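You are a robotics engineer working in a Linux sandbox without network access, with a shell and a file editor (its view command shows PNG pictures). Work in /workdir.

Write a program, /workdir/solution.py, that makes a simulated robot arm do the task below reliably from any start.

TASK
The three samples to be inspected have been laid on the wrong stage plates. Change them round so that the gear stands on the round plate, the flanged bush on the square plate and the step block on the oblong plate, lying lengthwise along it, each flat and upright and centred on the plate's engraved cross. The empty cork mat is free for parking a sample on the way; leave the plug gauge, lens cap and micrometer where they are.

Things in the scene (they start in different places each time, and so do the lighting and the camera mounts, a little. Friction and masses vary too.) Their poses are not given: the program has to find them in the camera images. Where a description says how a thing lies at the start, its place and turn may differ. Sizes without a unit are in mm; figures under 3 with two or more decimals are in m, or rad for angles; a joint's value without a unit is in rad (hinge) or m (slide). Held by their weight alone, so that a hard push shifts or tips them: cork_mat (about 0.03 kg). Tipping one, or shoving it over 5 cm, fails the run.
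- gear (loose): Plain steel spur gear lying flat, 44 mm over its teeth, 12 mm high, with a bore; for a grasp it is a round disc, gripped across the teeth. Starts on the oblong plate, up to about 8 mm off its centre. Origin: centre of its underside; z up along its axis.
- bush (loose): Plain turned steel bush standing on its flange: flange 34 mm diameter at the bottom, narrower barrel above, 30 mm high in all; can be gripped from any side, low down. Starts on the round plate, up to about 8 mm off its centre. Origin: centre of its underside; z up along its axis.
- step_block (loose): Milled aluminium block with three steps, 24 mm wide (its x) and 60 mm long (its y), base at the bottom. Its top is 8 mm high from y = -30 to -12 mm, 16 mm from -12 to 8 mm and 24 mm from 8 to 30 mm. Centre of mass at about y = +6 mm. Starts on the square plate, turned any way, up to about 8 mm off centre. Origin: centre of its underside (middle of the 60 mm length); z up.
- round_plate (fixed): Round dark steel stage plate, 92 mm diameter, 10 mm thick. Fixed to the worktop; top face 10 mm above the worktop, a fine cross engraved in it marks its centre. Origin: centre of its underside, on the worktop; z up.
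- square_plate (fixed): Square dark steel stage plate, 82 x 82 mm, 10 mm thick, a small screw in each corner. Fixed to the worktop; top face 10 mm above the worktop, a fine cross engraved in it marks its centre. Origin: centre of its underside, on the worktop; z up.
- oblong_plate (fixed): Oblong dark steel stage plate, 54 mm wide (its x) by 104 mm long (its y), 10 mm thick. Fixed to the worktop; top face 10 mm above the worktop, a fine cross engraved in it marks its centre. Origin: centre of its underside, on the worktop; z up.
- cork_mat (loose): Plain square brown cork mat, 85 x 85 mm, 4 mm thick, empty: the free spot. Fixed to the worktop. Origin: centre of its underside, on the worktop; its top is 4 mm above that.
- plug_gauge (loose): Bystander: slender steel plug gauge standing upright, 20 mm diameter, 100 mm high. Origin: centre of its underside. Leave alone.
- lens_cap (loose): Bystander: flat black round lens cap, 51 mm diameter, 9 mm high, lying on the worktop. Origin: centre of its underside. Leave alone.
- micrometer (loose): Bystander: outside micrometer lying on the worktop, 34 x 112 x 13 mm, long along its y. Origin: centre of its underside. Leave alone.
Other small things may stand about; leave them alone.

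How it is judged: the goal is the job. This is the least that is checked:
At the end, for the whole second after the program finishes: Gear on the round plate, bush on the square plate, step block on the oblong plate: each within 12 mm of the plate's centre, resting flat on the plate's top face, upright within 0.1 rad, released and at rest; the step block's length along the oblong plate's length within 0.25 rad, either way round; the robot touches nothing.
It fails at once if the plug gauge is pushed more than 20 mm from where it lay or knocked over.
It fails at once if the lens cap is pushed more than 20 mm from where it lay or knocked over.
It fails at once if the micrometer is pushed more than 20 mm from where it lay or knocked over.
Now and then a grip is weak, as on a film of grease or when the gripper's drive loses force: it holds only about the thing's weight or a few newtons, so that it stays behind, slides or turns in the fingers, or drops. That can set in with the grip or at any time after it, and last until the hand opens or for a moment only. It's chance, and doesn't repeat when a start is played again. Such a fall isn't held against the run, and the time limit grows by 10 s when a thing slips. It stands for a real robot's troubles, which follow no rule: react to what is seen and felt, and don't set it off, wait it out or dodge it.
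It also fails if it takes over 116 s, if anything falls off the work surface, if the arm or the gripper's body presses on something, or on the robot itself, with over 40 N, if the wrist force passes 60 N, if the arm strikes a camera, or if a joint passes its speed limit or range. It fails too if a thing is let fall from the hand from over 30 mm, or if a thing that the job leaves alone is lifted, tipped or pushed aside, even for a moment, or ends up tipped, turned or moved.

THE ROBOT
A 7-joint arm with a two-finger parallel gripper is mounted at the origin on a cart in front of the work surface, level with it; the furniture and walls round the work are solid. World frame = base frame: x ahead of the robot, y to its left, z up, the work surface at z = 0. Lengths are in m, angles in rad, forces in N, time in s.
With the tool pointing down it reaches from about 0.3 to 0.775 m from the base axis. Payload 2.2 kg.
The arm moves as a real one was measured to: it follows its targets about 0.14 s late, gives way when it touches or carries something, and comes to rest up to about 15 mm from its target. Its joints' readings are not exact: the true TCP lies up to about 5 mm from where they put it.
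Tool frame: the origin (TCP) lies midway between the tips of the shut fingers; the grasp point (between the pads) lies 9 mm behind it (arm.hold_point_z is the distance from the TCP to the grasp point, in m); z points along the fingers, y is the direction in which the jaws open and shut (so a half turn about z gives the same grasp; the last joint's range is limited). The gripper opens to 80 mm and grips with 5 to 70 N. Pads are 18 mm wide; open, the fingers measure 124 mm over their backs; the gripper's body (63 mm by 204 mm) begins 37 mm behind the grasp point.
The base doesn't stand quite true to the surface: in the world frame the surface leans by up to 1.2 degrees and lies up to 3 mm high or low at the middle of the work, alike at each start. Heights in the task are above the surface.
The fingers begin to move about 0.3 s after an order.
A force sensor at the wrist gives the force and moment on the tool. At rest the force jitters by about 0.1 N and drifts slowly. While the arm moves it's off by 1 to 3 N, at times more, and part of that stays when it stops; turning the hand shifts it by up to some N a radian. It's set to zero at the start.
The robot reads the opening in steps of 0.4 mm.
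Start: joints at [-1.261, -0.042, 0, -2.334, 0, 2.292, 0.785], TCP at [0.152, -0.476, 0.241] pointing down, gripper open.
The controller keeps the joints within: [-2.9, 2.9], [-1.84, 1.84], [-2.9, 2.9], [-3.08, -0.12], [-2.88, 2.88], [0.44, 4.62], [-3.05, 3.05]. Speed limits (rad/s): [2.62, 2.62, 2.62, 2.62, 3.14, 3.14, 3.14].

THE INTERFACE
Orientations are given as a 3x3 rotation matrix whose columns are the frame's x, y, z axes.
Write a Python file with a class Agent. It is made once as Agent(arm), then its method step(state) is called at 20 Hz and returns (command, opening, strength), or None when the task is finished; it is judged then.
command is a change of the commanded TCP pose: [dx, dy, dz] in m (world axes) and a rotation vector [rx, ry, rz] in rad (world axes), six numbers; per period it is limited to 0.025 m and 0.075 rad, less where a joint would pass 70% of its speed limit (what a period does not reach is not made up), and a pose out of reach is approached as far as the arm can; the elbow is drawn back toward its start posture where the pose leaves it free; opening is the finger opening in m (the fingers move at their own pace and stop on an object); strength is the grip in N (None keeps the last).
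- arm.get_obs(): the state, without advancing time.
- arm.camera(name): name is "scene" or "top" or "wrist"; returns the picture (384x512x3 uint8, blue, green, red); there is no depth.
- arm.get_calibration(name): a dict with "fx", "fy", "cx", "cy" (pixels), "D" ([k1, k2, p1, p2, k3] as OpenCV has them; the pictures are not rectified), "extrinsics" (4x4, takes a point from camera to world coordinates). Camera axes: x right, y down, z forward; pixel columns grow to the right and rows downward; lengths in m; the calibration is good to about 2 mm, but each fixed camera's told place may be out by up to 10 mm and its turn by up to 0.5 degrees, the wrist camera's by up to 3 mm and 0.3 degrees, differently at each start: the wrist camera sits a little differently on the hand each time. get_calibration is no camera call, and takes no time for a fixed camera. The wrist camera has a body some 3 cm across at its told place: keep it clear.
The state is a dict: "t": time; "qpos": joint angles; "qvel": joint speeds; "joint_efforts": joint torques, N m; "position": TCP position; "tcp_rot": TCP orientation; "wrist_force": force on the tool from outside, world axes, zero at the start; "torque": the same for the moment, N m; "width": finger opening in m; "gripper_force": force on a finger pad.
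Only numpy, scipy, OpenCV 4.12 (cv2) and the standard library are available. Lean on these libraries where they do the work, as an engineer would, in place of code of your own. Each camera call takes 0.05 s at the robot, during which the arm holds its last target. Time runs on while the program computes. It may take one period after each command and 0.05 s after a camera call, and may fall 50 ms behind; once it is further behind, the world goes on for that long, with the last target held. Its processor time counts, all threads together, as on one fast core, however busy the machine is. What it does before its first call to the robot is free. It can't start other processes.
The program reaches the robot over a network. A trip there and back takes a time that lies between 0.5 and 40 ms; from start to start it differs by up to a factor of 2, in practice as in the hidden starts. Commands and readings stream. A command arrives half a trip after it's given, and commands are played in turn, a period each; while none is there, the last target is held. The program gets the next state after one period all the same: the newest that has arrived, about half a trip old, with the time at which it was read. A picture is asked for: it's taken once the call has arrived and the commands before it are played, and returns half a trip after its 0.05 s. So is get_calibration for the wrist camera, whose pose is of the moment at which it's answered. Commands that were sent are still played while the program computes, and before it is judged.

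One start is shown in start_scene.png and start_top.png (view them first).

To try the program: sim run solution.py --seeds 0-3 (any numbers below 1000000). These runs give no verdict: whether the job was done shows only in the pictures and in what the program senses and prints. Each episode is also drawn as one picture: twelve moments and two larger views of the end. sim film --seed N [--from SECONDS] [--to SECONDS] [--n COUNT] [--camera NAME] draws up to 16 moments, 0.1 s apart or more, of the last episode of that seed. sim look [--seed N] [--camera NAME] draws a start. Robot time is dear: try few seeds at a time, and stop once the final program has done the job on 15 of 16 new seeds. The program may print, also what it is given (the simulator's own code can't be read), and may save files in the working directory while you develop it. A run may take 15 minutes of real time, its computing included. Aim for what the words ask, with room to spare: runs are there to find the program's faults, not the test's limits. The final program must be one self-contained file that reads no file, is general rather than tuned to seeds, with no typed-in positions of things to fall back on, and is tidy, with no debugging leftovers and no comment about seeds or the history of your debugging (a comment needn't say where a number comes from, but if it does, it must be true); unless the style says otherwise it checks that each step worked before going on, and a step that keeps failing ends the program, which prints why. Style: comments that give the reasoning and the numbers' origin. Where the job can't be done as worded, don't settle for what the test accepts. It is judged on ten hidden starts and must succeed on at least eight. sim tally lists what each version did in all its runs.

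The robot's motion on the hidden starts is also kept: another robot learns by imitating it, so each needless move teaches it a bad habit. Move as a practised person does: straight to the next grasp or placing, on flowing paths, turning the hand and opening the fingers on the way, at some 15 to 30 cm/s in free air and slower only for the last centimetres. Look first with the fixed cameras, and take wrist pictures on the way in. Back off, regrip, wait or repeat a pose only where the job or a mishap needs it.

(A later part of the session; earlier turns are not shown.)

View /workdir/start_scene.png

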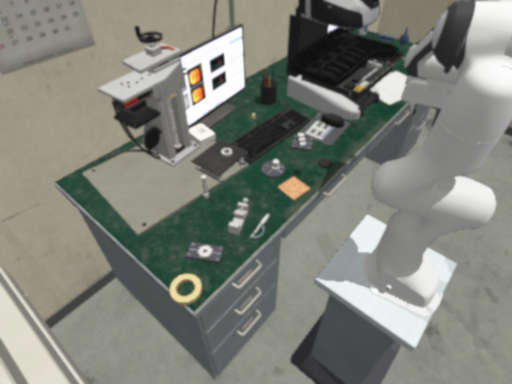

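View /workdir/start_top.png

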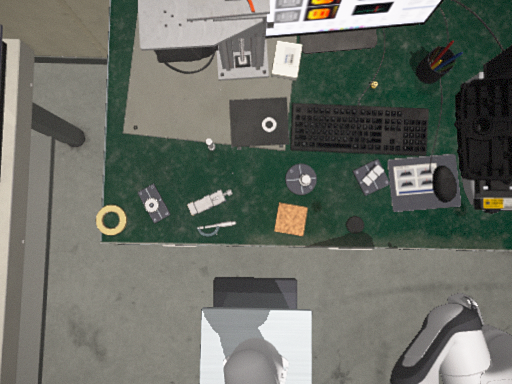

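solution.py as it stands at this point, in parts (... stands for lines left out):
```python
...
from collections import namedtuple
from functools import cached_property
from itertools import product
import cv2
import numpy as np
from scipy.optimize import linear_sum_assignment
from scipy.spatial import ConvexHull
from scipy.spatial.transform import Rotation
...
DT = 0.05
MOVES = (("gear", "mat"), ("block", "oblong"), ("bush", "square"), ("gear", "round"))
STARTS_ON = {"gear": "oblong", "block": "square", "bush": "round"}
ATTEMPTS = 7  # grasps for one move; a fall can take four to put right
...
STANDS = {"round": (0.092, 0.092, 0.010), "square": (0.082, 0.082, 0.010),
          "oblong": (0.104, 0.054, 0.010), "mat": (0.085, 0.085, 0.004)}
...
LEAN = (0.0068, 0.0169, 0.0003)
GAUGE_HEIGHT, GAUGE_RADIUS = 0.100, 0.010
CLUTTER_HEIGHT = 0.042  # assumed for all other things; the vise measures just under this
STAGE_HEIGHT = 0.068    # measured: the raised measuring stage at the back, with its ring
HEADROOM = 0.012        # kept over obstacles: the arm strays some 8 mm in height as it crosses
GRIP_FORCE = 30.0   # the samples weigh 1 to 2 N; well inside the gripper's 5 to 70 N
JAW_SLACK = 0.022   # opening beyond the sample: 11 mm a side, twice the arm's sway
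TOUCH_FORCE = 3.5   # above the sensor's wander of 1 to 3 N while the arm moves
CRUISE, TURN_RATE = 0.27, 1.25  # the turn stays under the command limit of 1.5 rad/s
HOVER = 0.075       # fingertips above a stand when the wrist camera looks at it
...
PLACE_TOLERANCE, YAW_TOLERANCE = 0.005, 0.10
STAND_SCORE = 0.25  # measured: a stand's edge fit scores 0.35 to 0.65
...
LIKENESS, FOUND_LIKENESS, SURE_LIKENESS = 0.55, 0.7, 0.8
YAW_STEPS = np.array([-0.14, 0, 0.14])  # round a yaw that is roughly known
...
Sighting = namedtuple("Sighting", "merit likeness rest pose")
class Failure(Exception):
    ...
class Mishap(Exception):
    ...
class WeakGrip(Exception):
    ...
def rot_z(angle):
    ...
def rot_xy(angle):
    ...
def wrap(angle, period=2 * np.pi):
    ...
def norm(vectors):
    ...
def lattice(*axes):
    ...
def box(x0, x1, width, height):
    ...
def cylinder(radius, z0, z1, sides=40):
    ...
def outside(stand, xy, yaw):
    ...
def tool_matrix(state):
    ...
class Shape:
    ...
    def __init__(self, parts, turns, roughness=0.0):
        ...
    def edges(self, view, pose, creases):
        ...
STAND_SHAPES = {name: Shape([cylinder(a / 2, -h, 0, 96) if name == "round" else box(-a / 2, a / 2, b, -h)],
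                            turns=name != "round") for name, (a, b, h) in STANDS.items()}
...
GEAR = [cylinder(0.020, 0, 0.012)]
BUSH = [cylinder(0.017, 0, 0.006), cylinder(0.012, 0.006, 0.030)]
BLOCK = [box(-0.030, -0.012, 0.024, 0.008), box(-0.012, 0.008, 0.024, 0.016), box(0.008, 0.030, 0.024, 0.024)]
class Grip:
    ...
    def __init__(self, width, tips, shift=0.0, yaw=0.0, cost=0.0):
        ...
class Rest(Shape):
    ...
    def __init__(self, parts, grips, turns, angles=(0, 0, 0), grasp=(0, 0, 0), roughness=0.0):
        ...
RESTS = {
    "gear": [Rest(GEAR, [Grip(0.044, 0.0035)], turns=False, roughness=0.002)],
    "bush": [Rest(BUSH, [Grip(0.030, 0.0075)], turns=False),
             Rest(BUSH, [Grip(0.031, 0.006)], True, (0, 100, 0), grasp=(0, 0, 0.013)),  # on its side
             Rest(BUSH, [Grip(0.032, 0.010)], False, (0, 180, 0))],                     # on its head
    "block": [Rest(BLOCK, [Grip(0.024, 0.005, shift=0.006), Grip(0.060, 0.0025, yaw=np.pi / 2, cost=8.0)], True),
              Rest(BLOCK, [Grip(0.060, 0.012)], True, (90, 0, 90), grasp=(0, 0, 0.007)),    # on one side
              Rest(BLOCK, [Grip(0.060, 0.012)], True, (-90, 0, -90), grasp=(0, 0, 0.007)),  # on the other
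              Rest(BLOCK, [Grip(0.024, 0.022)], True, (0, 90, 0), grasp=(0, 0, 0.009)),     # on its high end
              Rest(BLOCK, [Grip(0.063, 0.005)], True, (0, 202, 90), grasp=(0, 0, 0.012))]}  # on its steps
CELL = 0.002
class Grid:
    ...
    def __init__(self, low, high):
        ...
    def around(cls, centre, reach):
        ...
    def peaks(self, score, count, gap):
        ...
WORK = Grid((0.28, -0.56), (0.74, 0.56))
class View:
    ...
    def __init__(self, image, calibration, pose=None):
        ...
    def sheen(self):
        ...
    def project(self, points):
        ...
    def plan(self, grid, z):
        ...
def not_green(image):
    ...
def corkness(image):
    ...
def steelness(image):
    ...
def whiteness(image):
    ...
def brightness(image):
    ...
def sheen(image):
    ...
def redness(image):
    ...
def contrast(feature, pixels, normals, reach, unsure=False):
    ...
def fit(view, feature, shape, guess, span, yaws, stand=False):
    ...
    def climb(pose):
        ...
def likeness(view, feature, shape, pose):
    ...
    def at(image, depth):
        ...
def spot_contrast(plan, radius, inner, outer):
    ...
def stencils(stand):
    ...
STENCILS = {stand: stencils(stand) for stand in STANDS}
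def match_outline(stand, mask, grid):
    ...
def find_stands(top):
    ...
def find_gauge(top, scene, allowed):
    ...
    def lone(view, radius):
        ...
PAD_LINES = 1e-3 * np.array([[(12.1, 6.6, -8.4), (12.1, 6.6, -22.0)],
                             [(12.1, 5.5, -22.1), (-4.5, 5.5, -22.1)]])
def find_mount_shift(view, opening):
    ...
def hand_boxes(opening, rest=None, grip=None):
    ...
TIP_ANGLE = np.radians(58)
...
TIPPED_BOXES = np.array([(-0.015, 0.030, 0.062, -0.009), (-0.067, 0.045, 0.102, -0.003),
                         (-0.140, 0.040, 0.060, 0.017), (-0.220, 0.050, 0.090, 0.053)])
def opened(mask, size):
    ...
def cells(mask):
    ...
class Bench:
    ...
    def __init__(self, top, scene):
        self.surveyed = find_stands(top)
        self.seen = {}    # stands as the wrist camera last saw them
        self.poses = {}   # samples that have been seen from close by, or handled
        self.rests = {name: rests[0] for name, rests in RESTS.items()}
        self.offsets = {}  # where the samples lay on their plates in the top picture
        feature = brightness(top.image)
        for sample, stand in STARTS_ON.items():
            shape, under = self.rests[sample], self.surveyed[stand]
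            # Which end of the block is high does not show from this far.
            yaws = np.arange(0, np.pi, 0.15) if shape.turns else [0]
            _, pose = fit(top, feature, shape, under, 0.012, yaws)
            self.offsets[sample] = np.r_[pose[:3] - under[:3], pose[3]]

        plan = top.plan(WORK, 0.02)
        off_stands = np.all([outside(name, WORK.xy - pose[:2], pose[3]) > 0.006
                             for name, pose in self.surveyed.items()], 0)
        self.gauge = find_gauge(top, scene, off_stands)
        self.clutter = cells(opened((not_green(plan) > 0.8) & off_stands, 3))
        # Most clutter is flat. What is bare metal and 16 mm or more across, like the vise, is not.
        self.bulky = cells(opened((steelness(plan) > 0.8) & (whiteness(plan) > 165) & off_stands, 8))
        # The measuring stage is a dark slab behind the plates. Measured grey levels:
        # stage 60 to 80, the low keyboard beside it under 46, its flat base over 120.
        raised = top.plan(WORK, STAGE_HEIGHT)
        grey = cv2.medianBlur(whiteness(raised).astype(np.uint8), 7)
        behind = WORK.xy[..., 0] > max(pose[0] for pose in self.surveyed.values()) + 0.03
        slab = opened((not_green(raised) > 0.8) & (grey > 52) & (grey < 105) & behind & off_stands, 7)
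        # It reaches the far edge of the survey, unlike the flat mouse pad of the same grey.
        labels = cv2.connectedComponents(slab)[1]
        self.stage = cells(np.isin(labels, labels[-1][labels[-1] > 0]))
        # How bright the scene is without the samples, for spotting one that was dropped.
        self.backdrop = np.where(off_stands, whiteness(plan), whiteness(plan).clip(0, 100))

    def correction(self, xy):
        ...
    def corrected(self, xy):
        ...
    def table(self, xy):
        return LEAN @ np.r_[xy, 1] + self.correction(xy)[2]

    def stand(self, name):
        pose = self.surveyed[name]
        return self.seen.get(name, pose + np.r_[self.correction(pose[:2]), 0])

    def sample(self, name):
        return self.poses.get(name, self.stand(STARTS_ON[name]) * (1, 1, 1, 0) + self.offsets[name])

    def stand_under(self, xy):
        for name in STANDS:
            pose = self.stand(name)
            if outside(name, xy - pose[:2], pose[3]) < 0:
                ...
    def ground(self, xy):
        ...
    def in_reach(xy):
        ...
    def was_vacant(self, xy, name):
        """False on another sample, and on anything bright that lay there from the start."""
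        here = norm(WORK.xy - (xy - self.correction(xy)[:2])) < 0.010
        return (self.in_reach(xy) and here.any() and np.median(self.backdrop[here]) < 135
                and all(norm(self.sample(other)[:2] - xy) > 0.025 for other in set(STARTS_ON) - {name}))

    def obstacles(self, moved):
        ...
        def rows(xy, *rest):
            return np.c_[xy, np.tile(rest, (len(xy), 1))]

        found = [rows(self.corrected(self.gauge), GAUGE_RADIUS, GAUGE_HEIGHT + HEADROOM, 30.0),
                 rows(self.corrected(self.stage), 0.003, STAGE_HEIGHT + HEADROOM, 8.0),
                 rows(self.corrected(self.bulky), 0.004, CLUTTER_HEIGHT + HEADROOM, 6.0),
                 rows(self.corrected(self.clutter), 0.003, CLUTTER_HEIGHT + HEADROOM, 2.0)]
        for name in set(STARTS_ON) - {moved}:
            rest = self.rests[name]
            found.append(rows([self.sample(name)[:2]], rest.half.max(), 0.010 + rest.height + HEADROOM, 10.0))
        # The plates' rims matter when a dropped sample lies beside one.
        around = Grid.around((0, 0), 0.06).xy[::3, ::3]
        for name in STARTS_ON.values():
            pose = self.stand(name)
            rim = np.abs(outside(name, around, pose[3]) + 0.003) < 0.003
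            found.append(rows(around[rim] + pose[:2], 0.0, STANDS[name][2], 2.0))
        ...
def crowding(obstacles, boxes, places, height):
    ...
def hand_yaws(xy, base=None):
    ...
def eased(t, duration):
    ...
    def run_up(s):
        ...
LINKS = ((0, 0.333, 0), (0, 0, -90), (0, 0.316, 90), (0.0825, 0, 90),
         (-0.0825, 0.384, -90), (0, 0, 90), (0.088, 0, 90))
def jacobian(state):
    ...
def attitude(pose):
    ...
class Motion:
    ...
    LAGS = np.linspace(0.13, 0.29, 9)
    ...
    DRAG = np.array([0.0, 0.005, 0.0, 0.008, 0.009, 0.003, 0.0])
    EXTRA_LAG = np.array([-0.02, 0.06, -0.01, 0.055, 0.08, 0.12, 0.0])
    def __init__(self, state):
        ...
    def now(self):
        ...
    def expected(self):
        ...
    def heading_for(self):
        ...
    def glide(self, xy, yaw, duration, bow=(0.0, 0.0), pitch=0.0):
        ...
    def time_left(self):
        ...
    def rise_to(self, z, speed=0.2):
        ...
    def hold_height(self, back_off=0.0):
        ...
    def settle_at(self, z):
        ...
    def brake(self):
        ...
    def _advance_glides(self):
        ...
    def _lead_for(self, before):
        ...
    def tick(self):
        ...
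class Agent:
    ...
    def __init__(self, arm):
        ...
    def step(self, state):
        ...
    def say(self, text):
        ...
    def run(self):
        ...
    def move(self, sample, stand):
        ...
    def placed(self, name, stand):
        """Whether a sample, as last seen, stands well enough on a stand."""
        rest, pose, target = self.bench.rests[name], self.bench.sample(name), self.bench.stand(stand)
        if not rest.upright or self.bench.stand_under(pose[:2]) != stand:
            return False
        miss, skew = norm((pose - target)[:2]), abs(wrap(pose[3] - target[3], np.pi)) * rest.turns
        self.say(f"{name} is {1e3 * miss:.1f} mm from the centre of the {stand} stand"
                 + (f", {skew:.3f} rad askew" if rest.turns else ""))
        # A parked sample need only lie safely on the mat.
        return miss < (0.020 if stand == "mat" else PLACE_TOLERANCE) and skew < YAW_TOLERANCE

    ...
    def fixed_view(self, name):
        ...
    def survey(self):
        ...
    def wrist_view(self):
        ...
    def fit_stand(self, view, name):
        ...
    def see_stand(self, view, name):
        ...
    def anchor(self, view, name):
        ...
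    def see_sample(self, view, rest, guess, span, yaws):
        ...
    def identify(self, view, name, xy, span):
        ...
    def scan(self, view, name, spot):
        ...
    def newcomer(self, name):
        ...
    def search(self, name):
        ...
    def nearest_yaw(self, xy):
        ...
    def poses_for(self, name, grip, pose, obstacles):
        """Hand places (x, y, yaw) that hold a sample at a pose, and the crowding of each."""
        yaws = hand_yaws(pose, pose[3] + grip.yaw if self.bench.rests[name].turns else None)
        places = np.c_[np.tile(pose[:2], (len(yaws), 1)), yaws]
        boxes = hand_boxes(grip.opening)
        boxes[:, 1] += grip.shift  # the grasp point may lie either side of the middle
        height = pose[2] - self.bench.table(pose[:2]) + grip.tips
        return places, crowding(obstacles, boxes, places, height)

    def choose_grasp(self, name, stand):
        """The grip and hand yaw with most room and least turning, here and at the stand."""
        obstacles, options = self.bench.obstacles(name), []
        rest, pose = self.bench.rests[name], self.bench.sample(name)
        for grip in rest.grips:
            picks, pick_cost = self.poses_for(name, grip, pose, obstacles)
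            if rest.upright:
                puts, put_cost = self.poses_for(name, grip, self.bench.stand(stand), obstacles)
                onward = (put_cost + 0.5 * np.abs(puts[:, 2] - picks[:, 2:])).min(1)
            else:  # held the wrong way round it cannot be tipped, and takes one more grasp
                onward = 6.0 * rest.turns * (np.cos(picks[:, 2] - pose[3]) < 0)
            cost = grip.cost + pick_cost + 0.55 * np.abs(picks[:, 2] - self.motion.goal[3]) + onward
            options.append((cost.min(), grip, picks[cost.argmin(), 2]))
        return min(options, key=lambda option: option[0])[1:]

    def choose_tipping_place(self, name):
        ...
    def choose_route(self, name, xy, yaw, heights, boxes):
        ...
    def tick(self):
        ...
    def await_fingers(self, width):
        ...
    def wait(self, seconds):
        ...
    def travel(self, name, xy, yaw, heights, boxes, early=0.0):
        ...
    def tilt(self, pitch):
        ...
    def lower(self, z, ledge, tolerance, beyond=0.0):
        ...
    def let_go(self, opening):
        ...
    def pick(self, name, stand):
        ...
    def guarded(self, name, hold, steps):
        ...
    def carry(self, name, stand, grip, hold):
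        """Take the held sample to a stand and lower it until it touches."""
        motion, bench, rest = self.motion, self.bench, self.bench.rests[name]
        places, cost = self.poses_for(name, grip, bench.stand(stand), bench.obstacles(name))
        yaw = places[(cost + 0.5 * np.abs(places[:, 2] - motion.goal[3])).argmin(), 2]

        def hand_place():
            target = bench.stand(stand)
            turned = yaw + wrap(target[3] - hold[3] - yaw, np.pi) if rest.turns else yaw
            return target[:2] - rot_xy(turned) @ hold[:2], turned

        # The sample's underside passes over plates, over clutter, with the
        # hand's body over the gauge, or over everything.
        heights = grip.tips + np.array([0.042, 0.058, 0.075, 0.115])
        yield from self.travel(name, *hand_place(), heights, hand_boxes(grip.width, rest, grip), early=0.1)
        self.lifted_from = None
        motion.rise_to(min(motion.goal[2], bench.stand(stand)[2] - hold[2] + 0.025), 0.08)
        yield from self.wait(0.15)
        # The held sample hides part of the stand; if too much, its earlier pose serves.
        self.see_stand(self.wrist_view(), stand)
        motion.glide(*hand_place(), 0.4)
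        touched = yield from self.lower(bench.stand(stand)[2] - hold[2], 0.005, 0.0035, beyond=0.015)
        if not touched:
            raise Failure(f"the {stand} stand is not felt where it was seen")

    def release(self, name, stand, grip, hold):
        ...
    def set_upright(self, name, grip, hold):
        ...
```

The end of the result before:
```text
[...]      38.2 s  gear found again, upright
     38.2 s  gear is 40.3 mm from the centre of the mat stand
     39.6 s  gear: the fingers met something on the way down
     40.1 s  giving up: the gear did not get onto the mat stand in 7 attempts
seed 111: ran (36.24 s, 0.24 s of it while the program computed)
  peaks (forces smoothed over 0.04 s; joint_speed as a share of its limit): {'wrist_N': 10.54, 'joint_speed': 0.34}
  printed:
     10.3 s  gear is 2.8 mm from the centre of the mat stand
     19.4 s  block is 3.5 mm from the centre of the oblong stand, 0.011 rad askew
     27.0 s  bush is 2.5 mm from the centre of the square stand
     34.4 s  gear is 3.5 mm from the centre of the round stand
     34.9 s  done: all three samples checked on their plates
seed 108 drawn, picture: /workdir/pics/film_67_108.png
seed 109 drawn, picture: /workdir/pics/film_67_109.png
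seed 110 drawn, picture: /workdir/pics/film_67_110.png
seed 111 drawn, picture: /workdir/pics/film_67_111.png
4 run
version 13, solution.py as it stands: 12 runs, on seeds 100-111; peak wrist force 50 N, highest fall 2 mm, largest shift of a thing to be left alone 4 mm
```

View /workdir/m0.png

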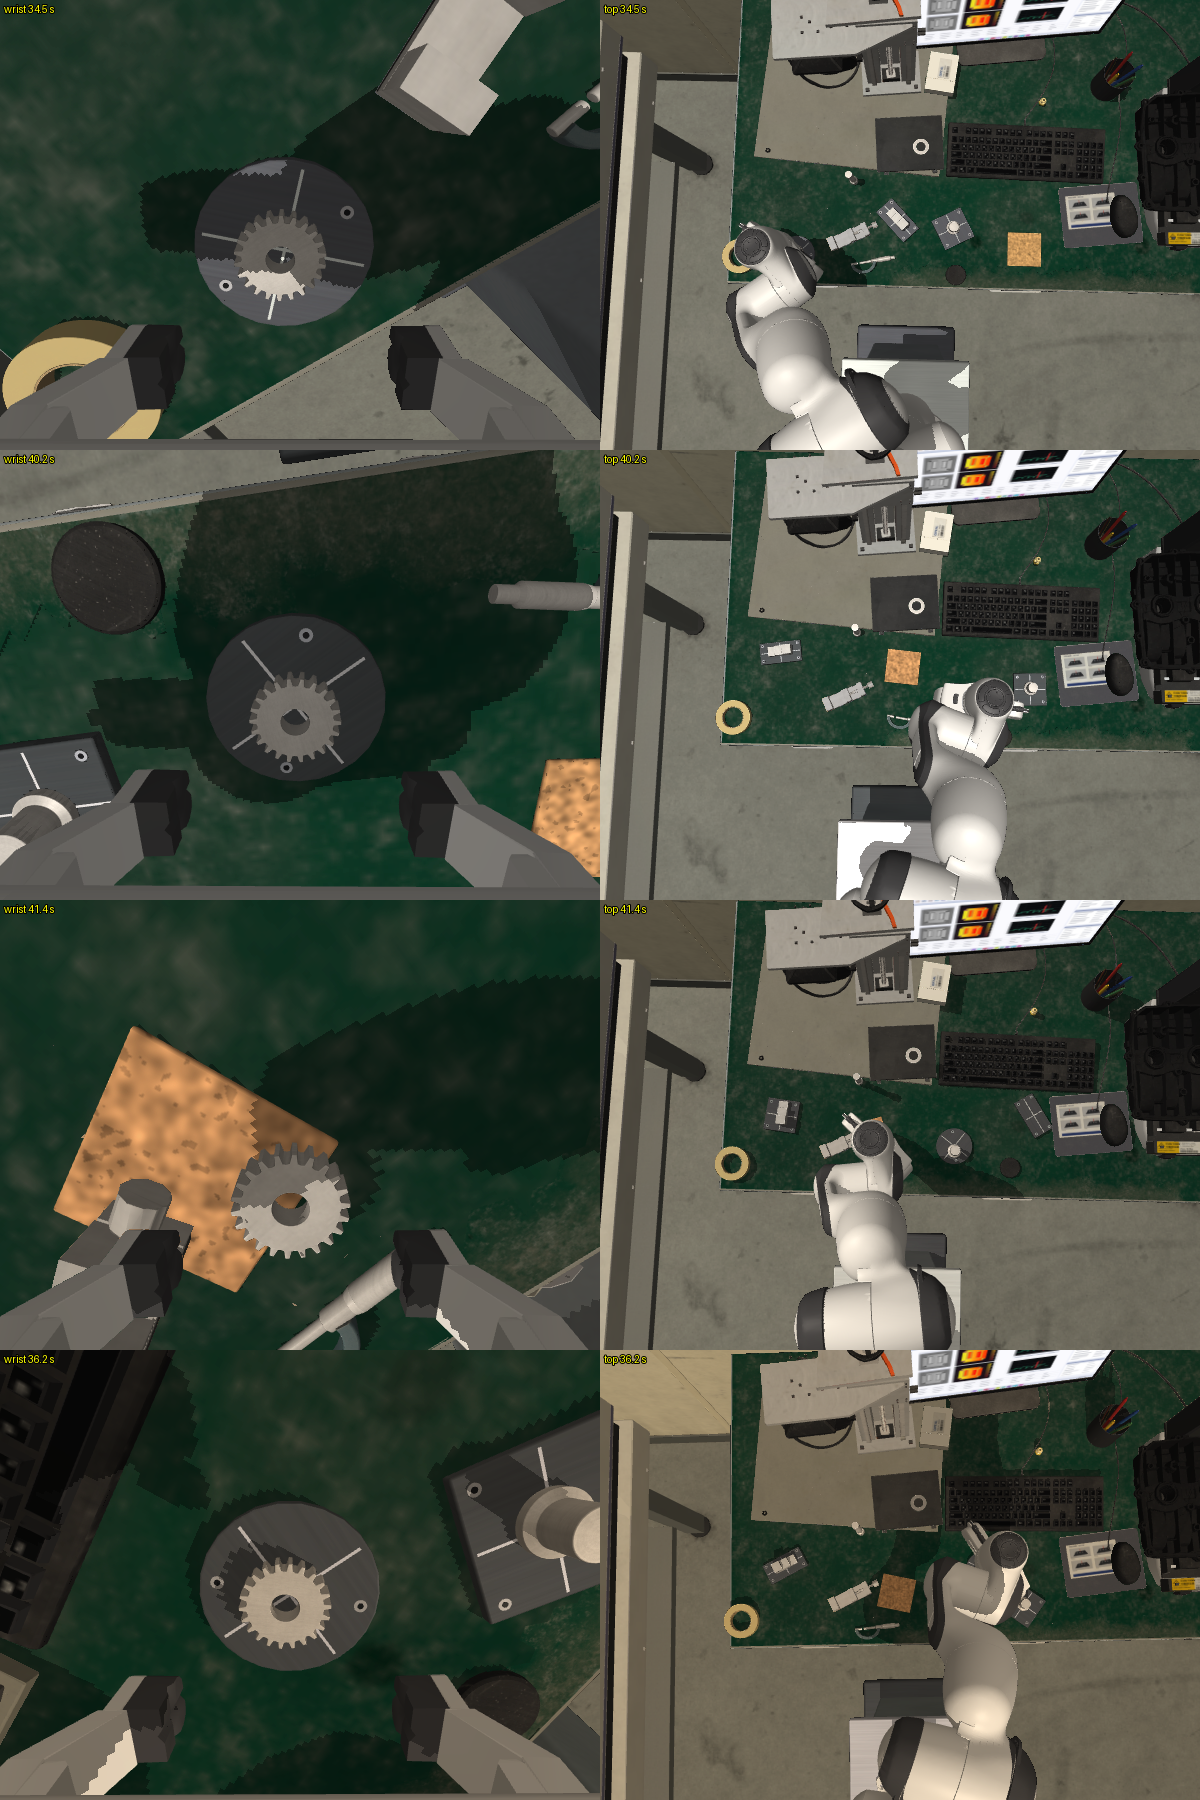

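```bash
cd /workdir && sim film --seed 110 --from 5.5 --to 13.5 --n 16 --camera wrist; sim look --seed 110 --camera top; ls data | head -60; cat t9.py; cat probe.py
```

```text
picture: /workdir/pics/part_1_110.png
picture: /workdir/pics/look_9.png
p2_1799213905890861569.pkl
p2_1799213906520045639.pkl
p2_1799213908625171695.pkl
p3_1799214155658897187.pkl
p3_1799214156942486205.pkl
p3_1799214157166255666.pkl
run_5656347289293.pkl
run_5672637068224.pkl
run_5694674314316.pkl
run_5734457747651.pkl
run_5870043676700.pkl
run_5915638573732.pkl
start_1799213693637313544.pkl
start_1799213693656692728.pkl
start_1799213709501293401.pkl
start_1799213709746268286.pkl
start_1799213709766331350.pkl
start_1799213710106660594.pkl
start_1799213714624209195.pkl
start_1799213715416123391.pkl
start_1799213716754404039.pkl
start_1799213716975389657.pkl
start_1799213719571171143.pkl
start_1799213720096129859.pkl
start_1799213721889668822.pkl
start_1799213722112251681.pkl
start_1799213724226734923.pkl
start_1799213726642907851.pkl
start_1799213726980340953.pkl
start_1799213727290750745.pkl
start_1799213729840944769.pkl
start_1799213731576720330.pkl
start_1799213732295226554.pkl
start_1799213732542516481.pkl
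start_1799213734623735550.pkl
start_1799213735980571440.pkl
from common import starts
from solution import *
import time
np.set_printoptions(precision=3,suppress=True,linewidth=200)
O=[]
for d in starts():
    top=View(*d['top']); t=time.process_time(); a=Agent(None); a.motion=Motion(d['st']); a.bench=b=Bench(top,View(*d['scene'])); t=time.process_time()-t
    out=[]
    for n,st in MOVES[:3]:
        g,y=a.choose_grasp(n,st); o=b.obstacles(n)
        out.append(f"{n} {g.width} {a.poses_for(n,g,b.sample(n),o)[1].min():.1f} {a.poses_for(n,g,b.stand(st),o)[1].min():.1f}")
        if n!='gear':
            s,y=a.choose_tipping_place(n); out.append(f"tip {crowding(o,TIPPED_BOXES,np.r_[b.stand(s)[:2],y],0.022)[0]:.0f}")
        b.poses[n]=b.stand(st)
    print(round(t,2),len(b.stage),b.stage.min(0),b.stage.max(0),out)
import pickle,time,numpy as np,os
class Agent:
    def __init__(s,arm): s.arm=arm
    def step(s,st):
        a=s.arm
        d={n:(a.camera(n),a.get_calibration(n)) for n in('top','scene','wrist')}
        d['st']=st
        n=len([f for f in os.listdir('/workdir/data') if f.startswith('start')])
        pickle.dump(d,open(f'/workdir/data/start_{time.time_ns()}.pkl','wb'))
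        np.set_printoptions(precision=4,suppress=True)

        print(d["top"][1]["extrinsics"][:3,3])
        return None
```

View /workdir/pics/part_1_110.png

View /workdir/pics/look_9.png

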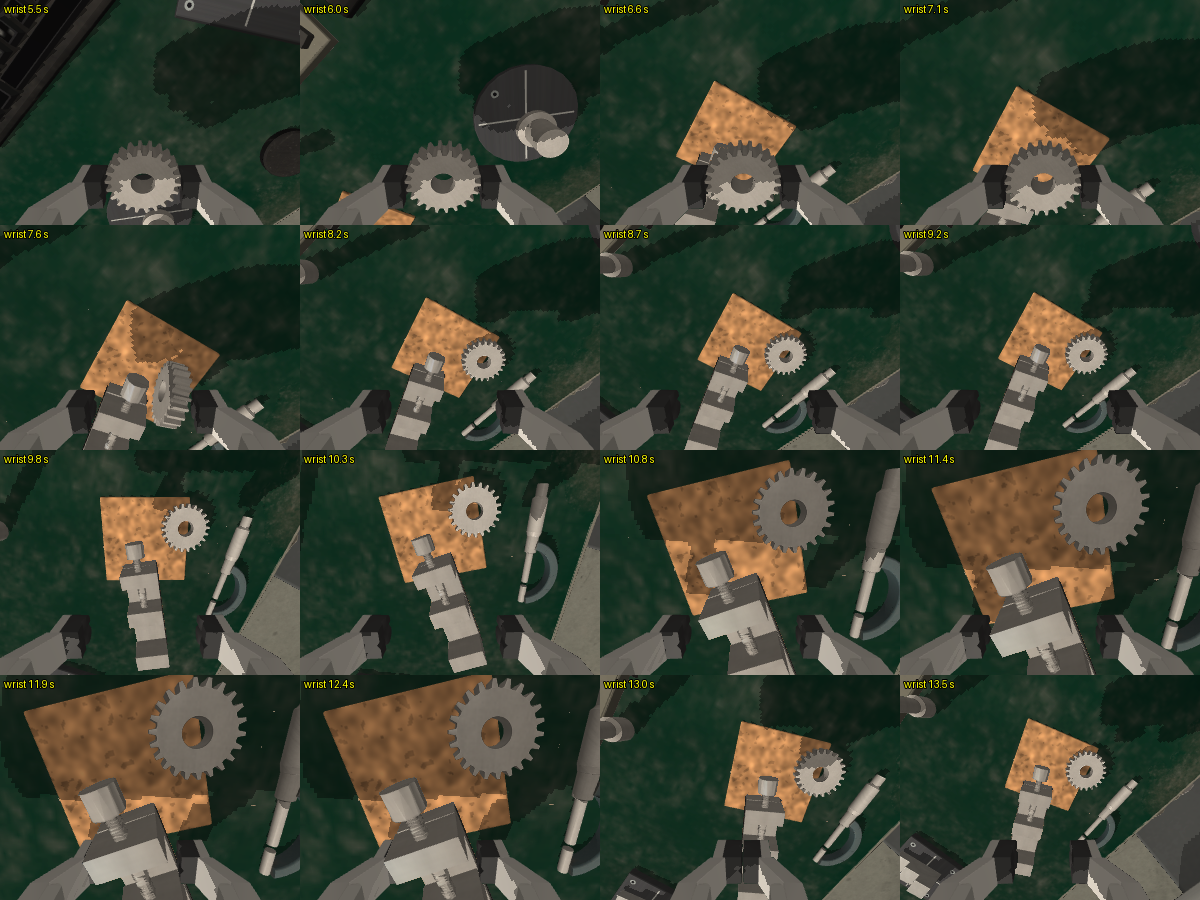

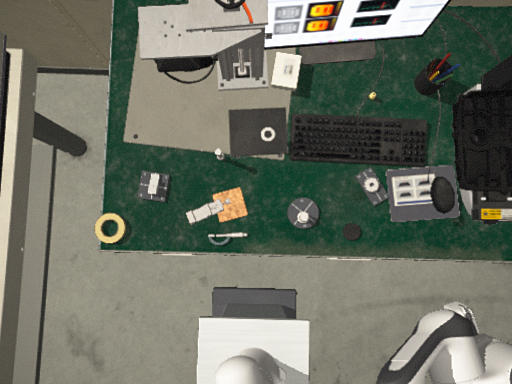

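```bash
cd /workdir && mkdir -p looks && cat common.py; for s in 104 110 $(seq 200 269); do p=$(sim look --seed $s --camera top | sed 's/picture: //'); cp $p looks/top_$s.png; done; python3 - <<'EOF'
import cv2,glob,numpy as np
fs=sorted(glob.glob('looks/top_*.png'))
T=[]
for f in fs:
    im=cv2.imread(f)[145:265,130:300].copy(); cv2.putText(im,f[10:13],(2,12),0,.45,(0,255,255),1); T.append(im)
cv2.imwrite('m0.png',np.vstack([np.hstack(T[i:i+9]) for i in range(0,72,9)]))
EOF
```

View /workdir/m0.png

```text
import pickle,glob,re,numpy as np,cv2
def starts():
    D=[pickle.load(open(f,'rb')) for f in sorted(glob.glob('/workdir/data/start_*.pkl'))]
    return D
def proj(c,P):
    T=np.linalg.inv(c['extrinsics']);p=P@T[:3,:3].T+T[:3,3]
    x=p[...,0]/p[...,2];y=p[...,1]/p[...,2];k=1+c['D'][0]*(x*x+y*y)
    return np.stack([c['fx']*x*k+c['cx'],c['fy']*y*k+c['cy']],-1)
def ortho(im,c,z=0.01,x0=0.7,x1=0.28,y0=0.5,y1=-0.55,r=0.001):
    X,Y=np.meshgrid(np.arange(x0,x1,-r),np.arange(y0,y1,-r),indexing='ij')
    uv=proj(c,np.stack([X,Y,X*0+z],-1)).astype(np.float32)
    return cv2.remap(im,uv[...,0],uv[...,1],cv2.INTER_CUBIC)
```

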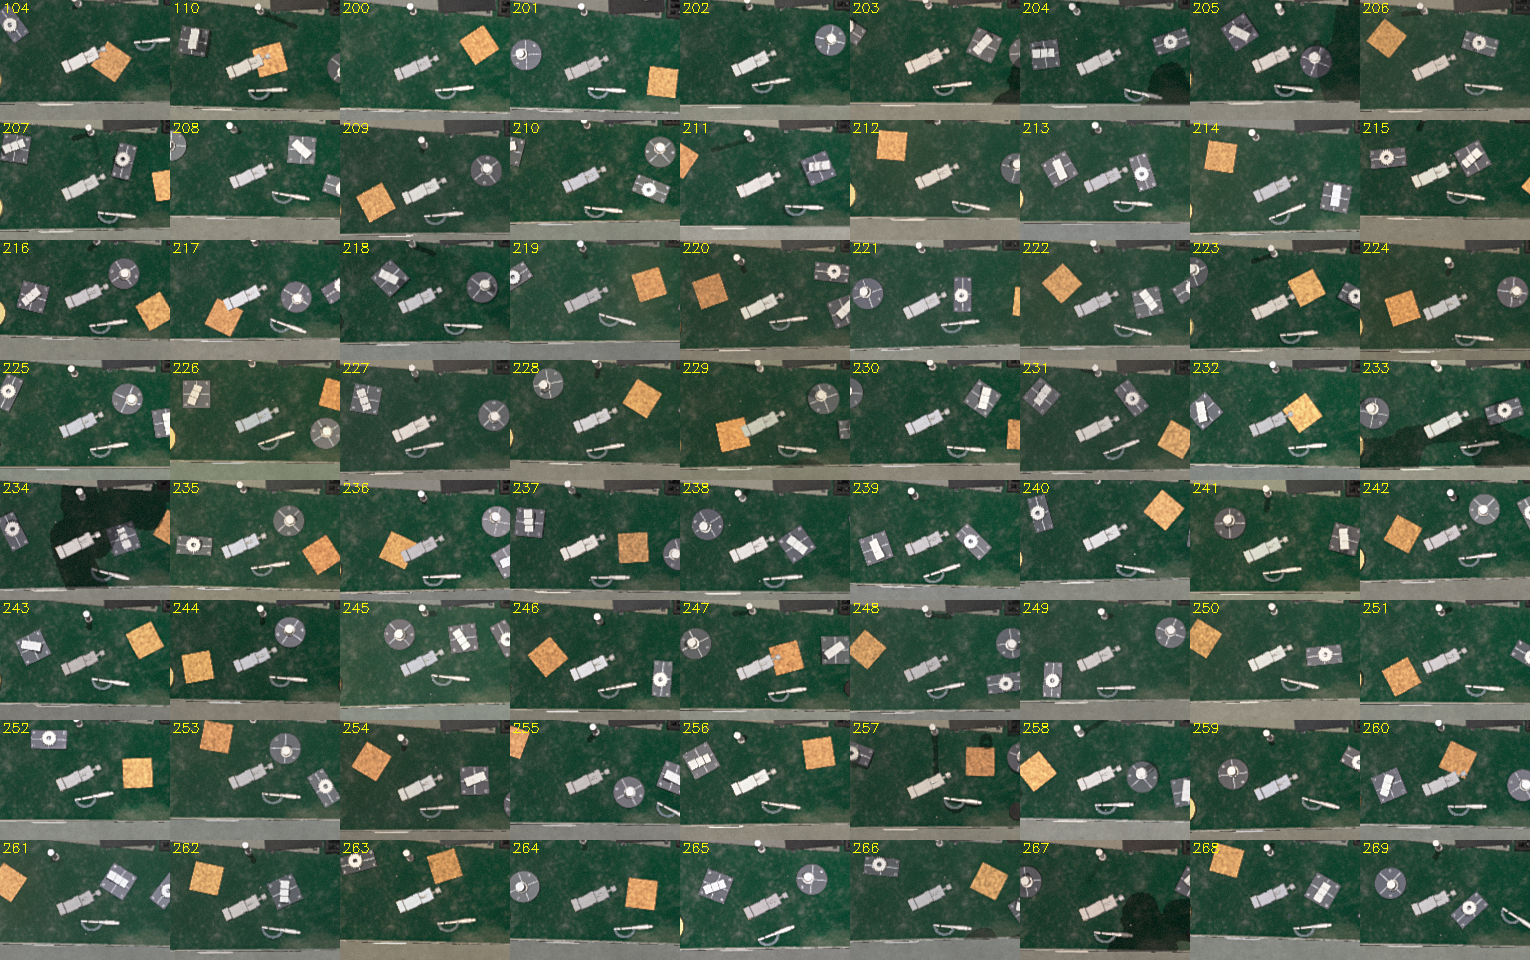

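```bash
cd /workdir && cp solution.py old/sol_v13.py && cat > ed11.py <<'EOF'
exec(open('edlib.py').read())
between('''        plan = top.plan(WORK, 0.02)
        off_stands =''','''        # The measuring stage is a dark slab''','''        plan = top.plan(WORK, 0.02)
        off = {name: outside(name, WORK.xy - pose[:2], pose[3]) > 0.006 for name, pose in self.surveyed.items()}
        off_plates = off["round"] & off["square"] & off["oblong"]
        off_stands = off_plates & off["mat"]
        self.gauge = find_gauge(top, scene, off_stands)
        self.clutter = cells(opened((not_green(plan) > 0.8) & off_stands, 3))
        # Most clutter is flat. What is bare metal and 16 mm or more across, like the
        # vise, is not; nor is any metal over the mat, which the vise can overhang.
        metal = (steelness(plan) > 0.8) & off_plates
        self.bulky = cells(opened(metal & (whiteness(plan) > 165), 8) | opened(metal & ~off["mat"], 4))
        self.parking = self.find_parking()
''')
rep('''        self.backdrop = np.where(off_stands, whiteness(plan), whiteness(plan).clip(0, 100))
''','''        shine = whiteness(plan) * steelness(plan)
        self.backdrop = np.where(off_plates, shine, shine.clip(0, 100))

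    def room(self, xy):
        """Distance from points in the top camera's frame to the nearest bulky thing."""
        return norm(xy[..., None, :] - self.bulky).min(-1, initial=1.0)

    def find_parking(self):
        """The shift from the mat's centre that leaves the gear most room, up to 25 mm all round."""
        mat = self.surveyed["mat"]
        # At 24 mm from the centre only the gear's teeth stand over the mat's edge.
        shifts = lattice(*[np.arange(-6, 7) * 0.004] * 2) @ rot_xy(mat[3]).T
        gaps = self.room(mat[:2] + shifts) - RESTS["gear"][0].half[0]
        return shifts[(gaps.clip(None, 0.025) - 0.2 * norm(shifts)).argmax()]
''')
rep('''    def sample(self, name):
''','''    def target(self, name):
        """Where on a stand its sample is to go."""
        return self.stand(name) + np.r_[self.parking, 0, 0] * (name == "mat")

    def sample(self, name):
''')
rep('''        """False on another sample, and on anything bright that lay there from the start."""
        here = norm(WORK.xy - (xy - self.correction(xy)[:2])) < 0.010
        return (self.in_reach(xy) and here.any() and np.median(self.backdrop[here]) < 135
''','''        """False on another sample, and on anything bright or bulky that lay there from the start."""
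        in_top = xy - self.correction(xy)[:2]
        here = norm(WORK.xy - in_top) < 0.010
        return (self.in_reach(xy) and here.any() and np.median(self.backdrop[here]) < 135
                and self.room(in_top) > 0.012
''')
rep('''rows(around[rim] + pose[:2], 0.0, STANDS[name][2], 2.0)''','''rows(around[rim] + pose[:2], 0.0, STANDS[name][2] + HEADROOM / 3, 2.0)''')
rep('''        height = pose[2] - self.bench.table(pose[:2]) + grip.tips
''','''        # The last centimetres are slow, so a third of the headroom can be spared.
        height = pose[2] - self.bench.table(pose[:2]) + grip.tips + HEADROOM / 3
''')
rep('''self.poses_for(name, grip, self.bench.stand(stand), obstacles)''','''self.poses_for(name, grip, self.bench.target(stand), obstacles)''')
rep('''self.poses_for(name, grip, bench.stand(stand), bench.obstacles(name))''','''self.poses_for(name, grip, bench.target(stand), bench.obstacles(name))''')
rep('''            target = bench.stand(stand)
            turned''','''            target = bench.target(stand)
            turned''')
rep('''        motion.rise_to(min(motion.goal[2], bench.stand(stand)[2] - hold[2] + 0.025), 0.08)
''','''        # Beside the vise the sample has to be in place before it sinks past the vise's top.
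        ledge = CLUTTER_HEIGHT if stand == "mat" and norm(bench.parking) > 0.010 else 0.005
        motion.rise_to(min(motion.goal[2], bench.stand(stand)[2] - hold[2] + max(ledge, 0.025)), 0.08)
''')
rep('''- hold[2], 0.005, 0.0035, beyond=0.015)''','''- hold[2], ledge, 0.0035, beyond=0.015)''')
between('''        miss, skew = norm((pose - target)[:2]), abs(wrap(pose[3] - target[3], np.pi)) * rest.turns
        self.say(f"{name} is''','''    # Looking''','''        if stand == "mat":  # a parked sample need only lie safely, its centre well inside the edge
            inside = -outside(stand, (pose - target)[:2], target[3])
            self.say(f"{name} is {1e3 * inside:.0f} mm inside the edge of the mat")
            return inside > 0.008
        miss, skew = norm((pose - target)[:2]), abs(wrap(pose[3] - target[3], np.pi)) * rest.turns
        self.say(f"{name} is {1e3 * miss:.1f} mm from the centre of the {stand} plate"
                 + (f", {skew:.3f} rad askew" if rest.turns else ""))
        return miss < PLACE_TOLERANCE and skew < YAW_TOLERANCE

''')
save()
EOF
python3 ed11.py && cat > t19.py <<'EOF'
from common import starts
from solution import *
import glob
np.set_printoptions(precision=3,suppress=True,linewidth=200)
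D=starts(); d=D[0]; cal=d['top'][1]; T=[]
for f in sorted(glob.glob('looks/top_*.png')):
    top=View(cv2.imread(f),cal); a=Agent(None); a.motion=Motion(d['st'])
    try: a.bench=b=Bench(top,View(*d['scene']))
    except Failure as e: print(f,e); continue
    b.gauge=b.gauge[:0]
    m=b.stand('mat'); t=b.target('mat')
    if norm(b.parking)>0 or b.room(m[:2])<0.06:
        g=RESTS['gear'][0].grips[0]; pl,c=a.poses_for('gear',g,t,b.obstacles('gear')); y=pl[c.argmin(),2]
        print(f,b.parking,'room',round(b.room(m[:2]),3),round(b.room(t[:2]),3),'cost',c.min().round(2))
        G=Grid.around(m[:2],0.1); im=cv2.resize(top.plan(G,0.02),None,fx=3,fy=3,interpolation=cv2.INTER_CUBIC)
        px=lambda p:tuple(((p-m[:2]+0.1)/CELL*3+1)[::-1].round().astype(int))
        for p in b.clutter: cv2.circle(im,px(p),1,(255,0,0),-1)
        for p in b.bulky: cv2.circle(im,px(p),2,(0,0,255),-1)
        cv2.circle(im,px(t[:2]),33,(0,255,255),1); u=rot_xy(y)@(0,.047); cv2.line(im,px(t[:2]+u),px(t[:2]-u),(0,255,255),2)
        cv2.putText(im,f[10:13],(2,14),0,.5,(0,255,255),1); T.append(im)
T+= [T[0]*0]*(-len(T)%5)
cv2.imwrite('m0.png',np.vstack([np.hstack(T[i:i+5]) for i in range(0,len(T),5)]))
EOF
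python3 t19.py; python3 t9.py
```

View /workdir/m0.png

```text
looks/top_104.png [-0.005 -0.006] room 0.042 0.049 cost 0.0
looks/top_110.png [-0.015 -0.03 ] room 0.008 0.042 cost 0.16
looks/top_203.png [-0.001  0.004] room 0.046 0.049 cost 0.0
looks/top_217.png [-0.015  0.007] room 0.031 0.047 cost 0.0
looks/top_229.png [-0.01  0.01] room 0.033 0.047 cost 0.0
looks/top_232.png [ 0.003 -0.018] room 0.03 0.048 cost 0.5
looks/top_236.png [-0.012  0.032] room 0.015 0.046 cost 0.0
looks/top_247.png [-0.001 -0.021] room 0.026 0.048 cost 0.02
looks/top_260.png [0.011 0.004] room 0.038 0.047 cost 0.0
0.25 509 [ 0.616 -0.08 ] [0.736 0.082] ['gear 0.044 0.0 0.0', 'block 0.024 3.3 0.0', 'tip 17', 'bush 0.03 0.0 0.0', 'tip 22']
0.26 567 [ 0.604 -0.068] [0.736 0.1  ] ['gear 0.044 0.0 0.0', 'block 0.024 0.0 0.0', 'tip 15', 'bush 0.03 0.0 0.0', 'tip 9']
0.25 552 [ 0.616 -0.146] [0.736 0.076] ['gear 0.044 0.2 0.0', 'block 0.024 6.1 0.4', 'tip 38', 'bush 0.03 0.0 0.0', 'tip 17']
0.25 510 [ 0.604 -0.08 ] [0.736 0.088] ['gear 0.044 0.0 0.0', 'block 0.06 1.9 1.9', 'tip 8', 'bush 0.03 0.2 0.0', 'tip 8']
0.25 541 [ 0.61 -0.08] [0.736 0.082] ['gear 0.044 0.0 0.0', 'block 0.024 0.0 0.0', 'tip 9', 'bush 0.03 0.0 0.0', 'tip 16']
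0.25 506 [ 0.622 -0.356] [0.736 0.088] ['gear 0.044 0.8 0.0', 'block 0.024 0.0 1.0', 'tip 8', 'bush 0.03 0.0 0.0', 'tip 8']
0.25 569 [ 0.61 -0.14] [0.736 0.082] ['gear 0.044 0.0 0.0', 'block 0.024 2.1 0.0', 'tip 8', 'bush 0.03 0.0 0.0', 'tip 8']
0.26 549 [ 0.616 -0.182] [0.736 0.088] ['gear 0.044 0.4 0.5', 'block 0.024 3.8 1.0', 'tip 8', 'bush 0.03 0.0 0.0', 'tip 8']
0.26 358 [ 0.622 -0.356] [0.736 0.088] ['gear 0.044 0.0 0.0', 'block 0.024 0.2 0.0', 'tip 14', 'bush 0.03 0.3 0.0', 'tip 14']
0.25 527 [ 0.61  -0.086] [0.736 0.082] ['gear 0.044 0.1 0.0', 'block 0.024 0.3 1.7', 'tip 15', 'bush 0.03 0.0 0.0', 'tip 7']
0.26 534 [ 0.61 -0.08] [0.736 0.088] ['gear 0.044 1.0 0.0', 'block 0.06 0.0 2.0', 'tip 14', 'bush 0.03 0.0 0.0', 'tip 8']
0.25 579 [ 0.598 -0.08 ] [0.736 0.082] ['gear 0.044 0.0 0.0', 'block 0.024 1.1 4.4', 'tip 9', 'bush 0.03 0.0 0.0', 'tip 15']
0.26 537 [ 0.61  -0.074] [0.736 0.088] ['gear 0.044 0.0 0.0', 'block 0.06 1.8 0.0', 'tip 29', 'bush 0.03 0.0 1.4', 'tip 29']
0.25 524 [ 0.622 -0.338] [0.736 0.088] ['gear 0.044 0.0 0.0', 'block 0.024 0.0 0.4', 'tip 9', 'bush 0.03 0.0 0.0', 'tip 9']
0.25 550 [ 0.61  -0.068] [0.736 0.1  ] ['gear 0.044 0.0 0.0', 'block 0.024 0.0 0.0', 'tip 13', 'bush 0.03 0.0 0.0', 'tip 8']
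0.26 532 [ 0.61  -0.074] [0.736 0.088] ['gear 0.044 0.0 0.0', 'block 0.024 0.4 9.1', 'tip 17', 'bush 0.03 0.0 0.0', 'tip 12']
0.26 583 [ 0.604 -0.074] [0.736 0.088] ['gear 0.044 0.7 0.0', 'block 0.024 1.6 2.6', 'tip 8', 'bush 0.03 0.0 0.0', 'tip 8']
0.26 557 [ 0.604 -0.086] [0.736 0.076] ['gear 0.044 0.0 0.0', 'block 0.024 0.0 0.0', 'tip 13', 'bush 0.03 0.0 0.0', 'tip 8']
0.26 528 [ 0.61  -0.074] [0.736 0.094] ['gear 0.044 0.0 0.0', 'block 0.024 0.0 0.0', 'tip 18', 'bush 0.03 0.0 0.0', 'tip 17']
0.25 552 [ 0.61  -0.092] [0.736 0.076] ['gear 0.044 0.0 0.0', 'block 0.024 2.9 0.6', 'tip 8', 'bush 0.03 0.0 0.0', 'tip 8']
0.26 520 [ 0.622 -0.368] [0.736 0.094] ['gear 0.044 0.0 0.0', 'block 0.024 0.0 0.0', 'tip 22', 'bush 0.03 0.0 0.0', 'tip 8']
0.26 506 [ 0.616 -0.116] [0.736 0.094] ['gear 0.044 0.5 0.0', 'block 0.024 0.0 2.8', 'tip 19', 'bush 0.03 0.0 0.0', 'tip 12']
0.25 547 [ 0.61  -0.086] [0.736 0.082] ['gear 0.044 0.1 0.0', 'block 0.024 0.0 0.1', 'tip 17', 'bush 0.03 0.0 0.0', 'tip 15']
0.25 494 [ 0.61  -0.086] [0.736 0.082] ['gear 0.044 0.0 0.0', 'block 0.024 0.0 0.6', 'tip 9', 'bush 0.03 0.0 0.0', 'tip 9']
```

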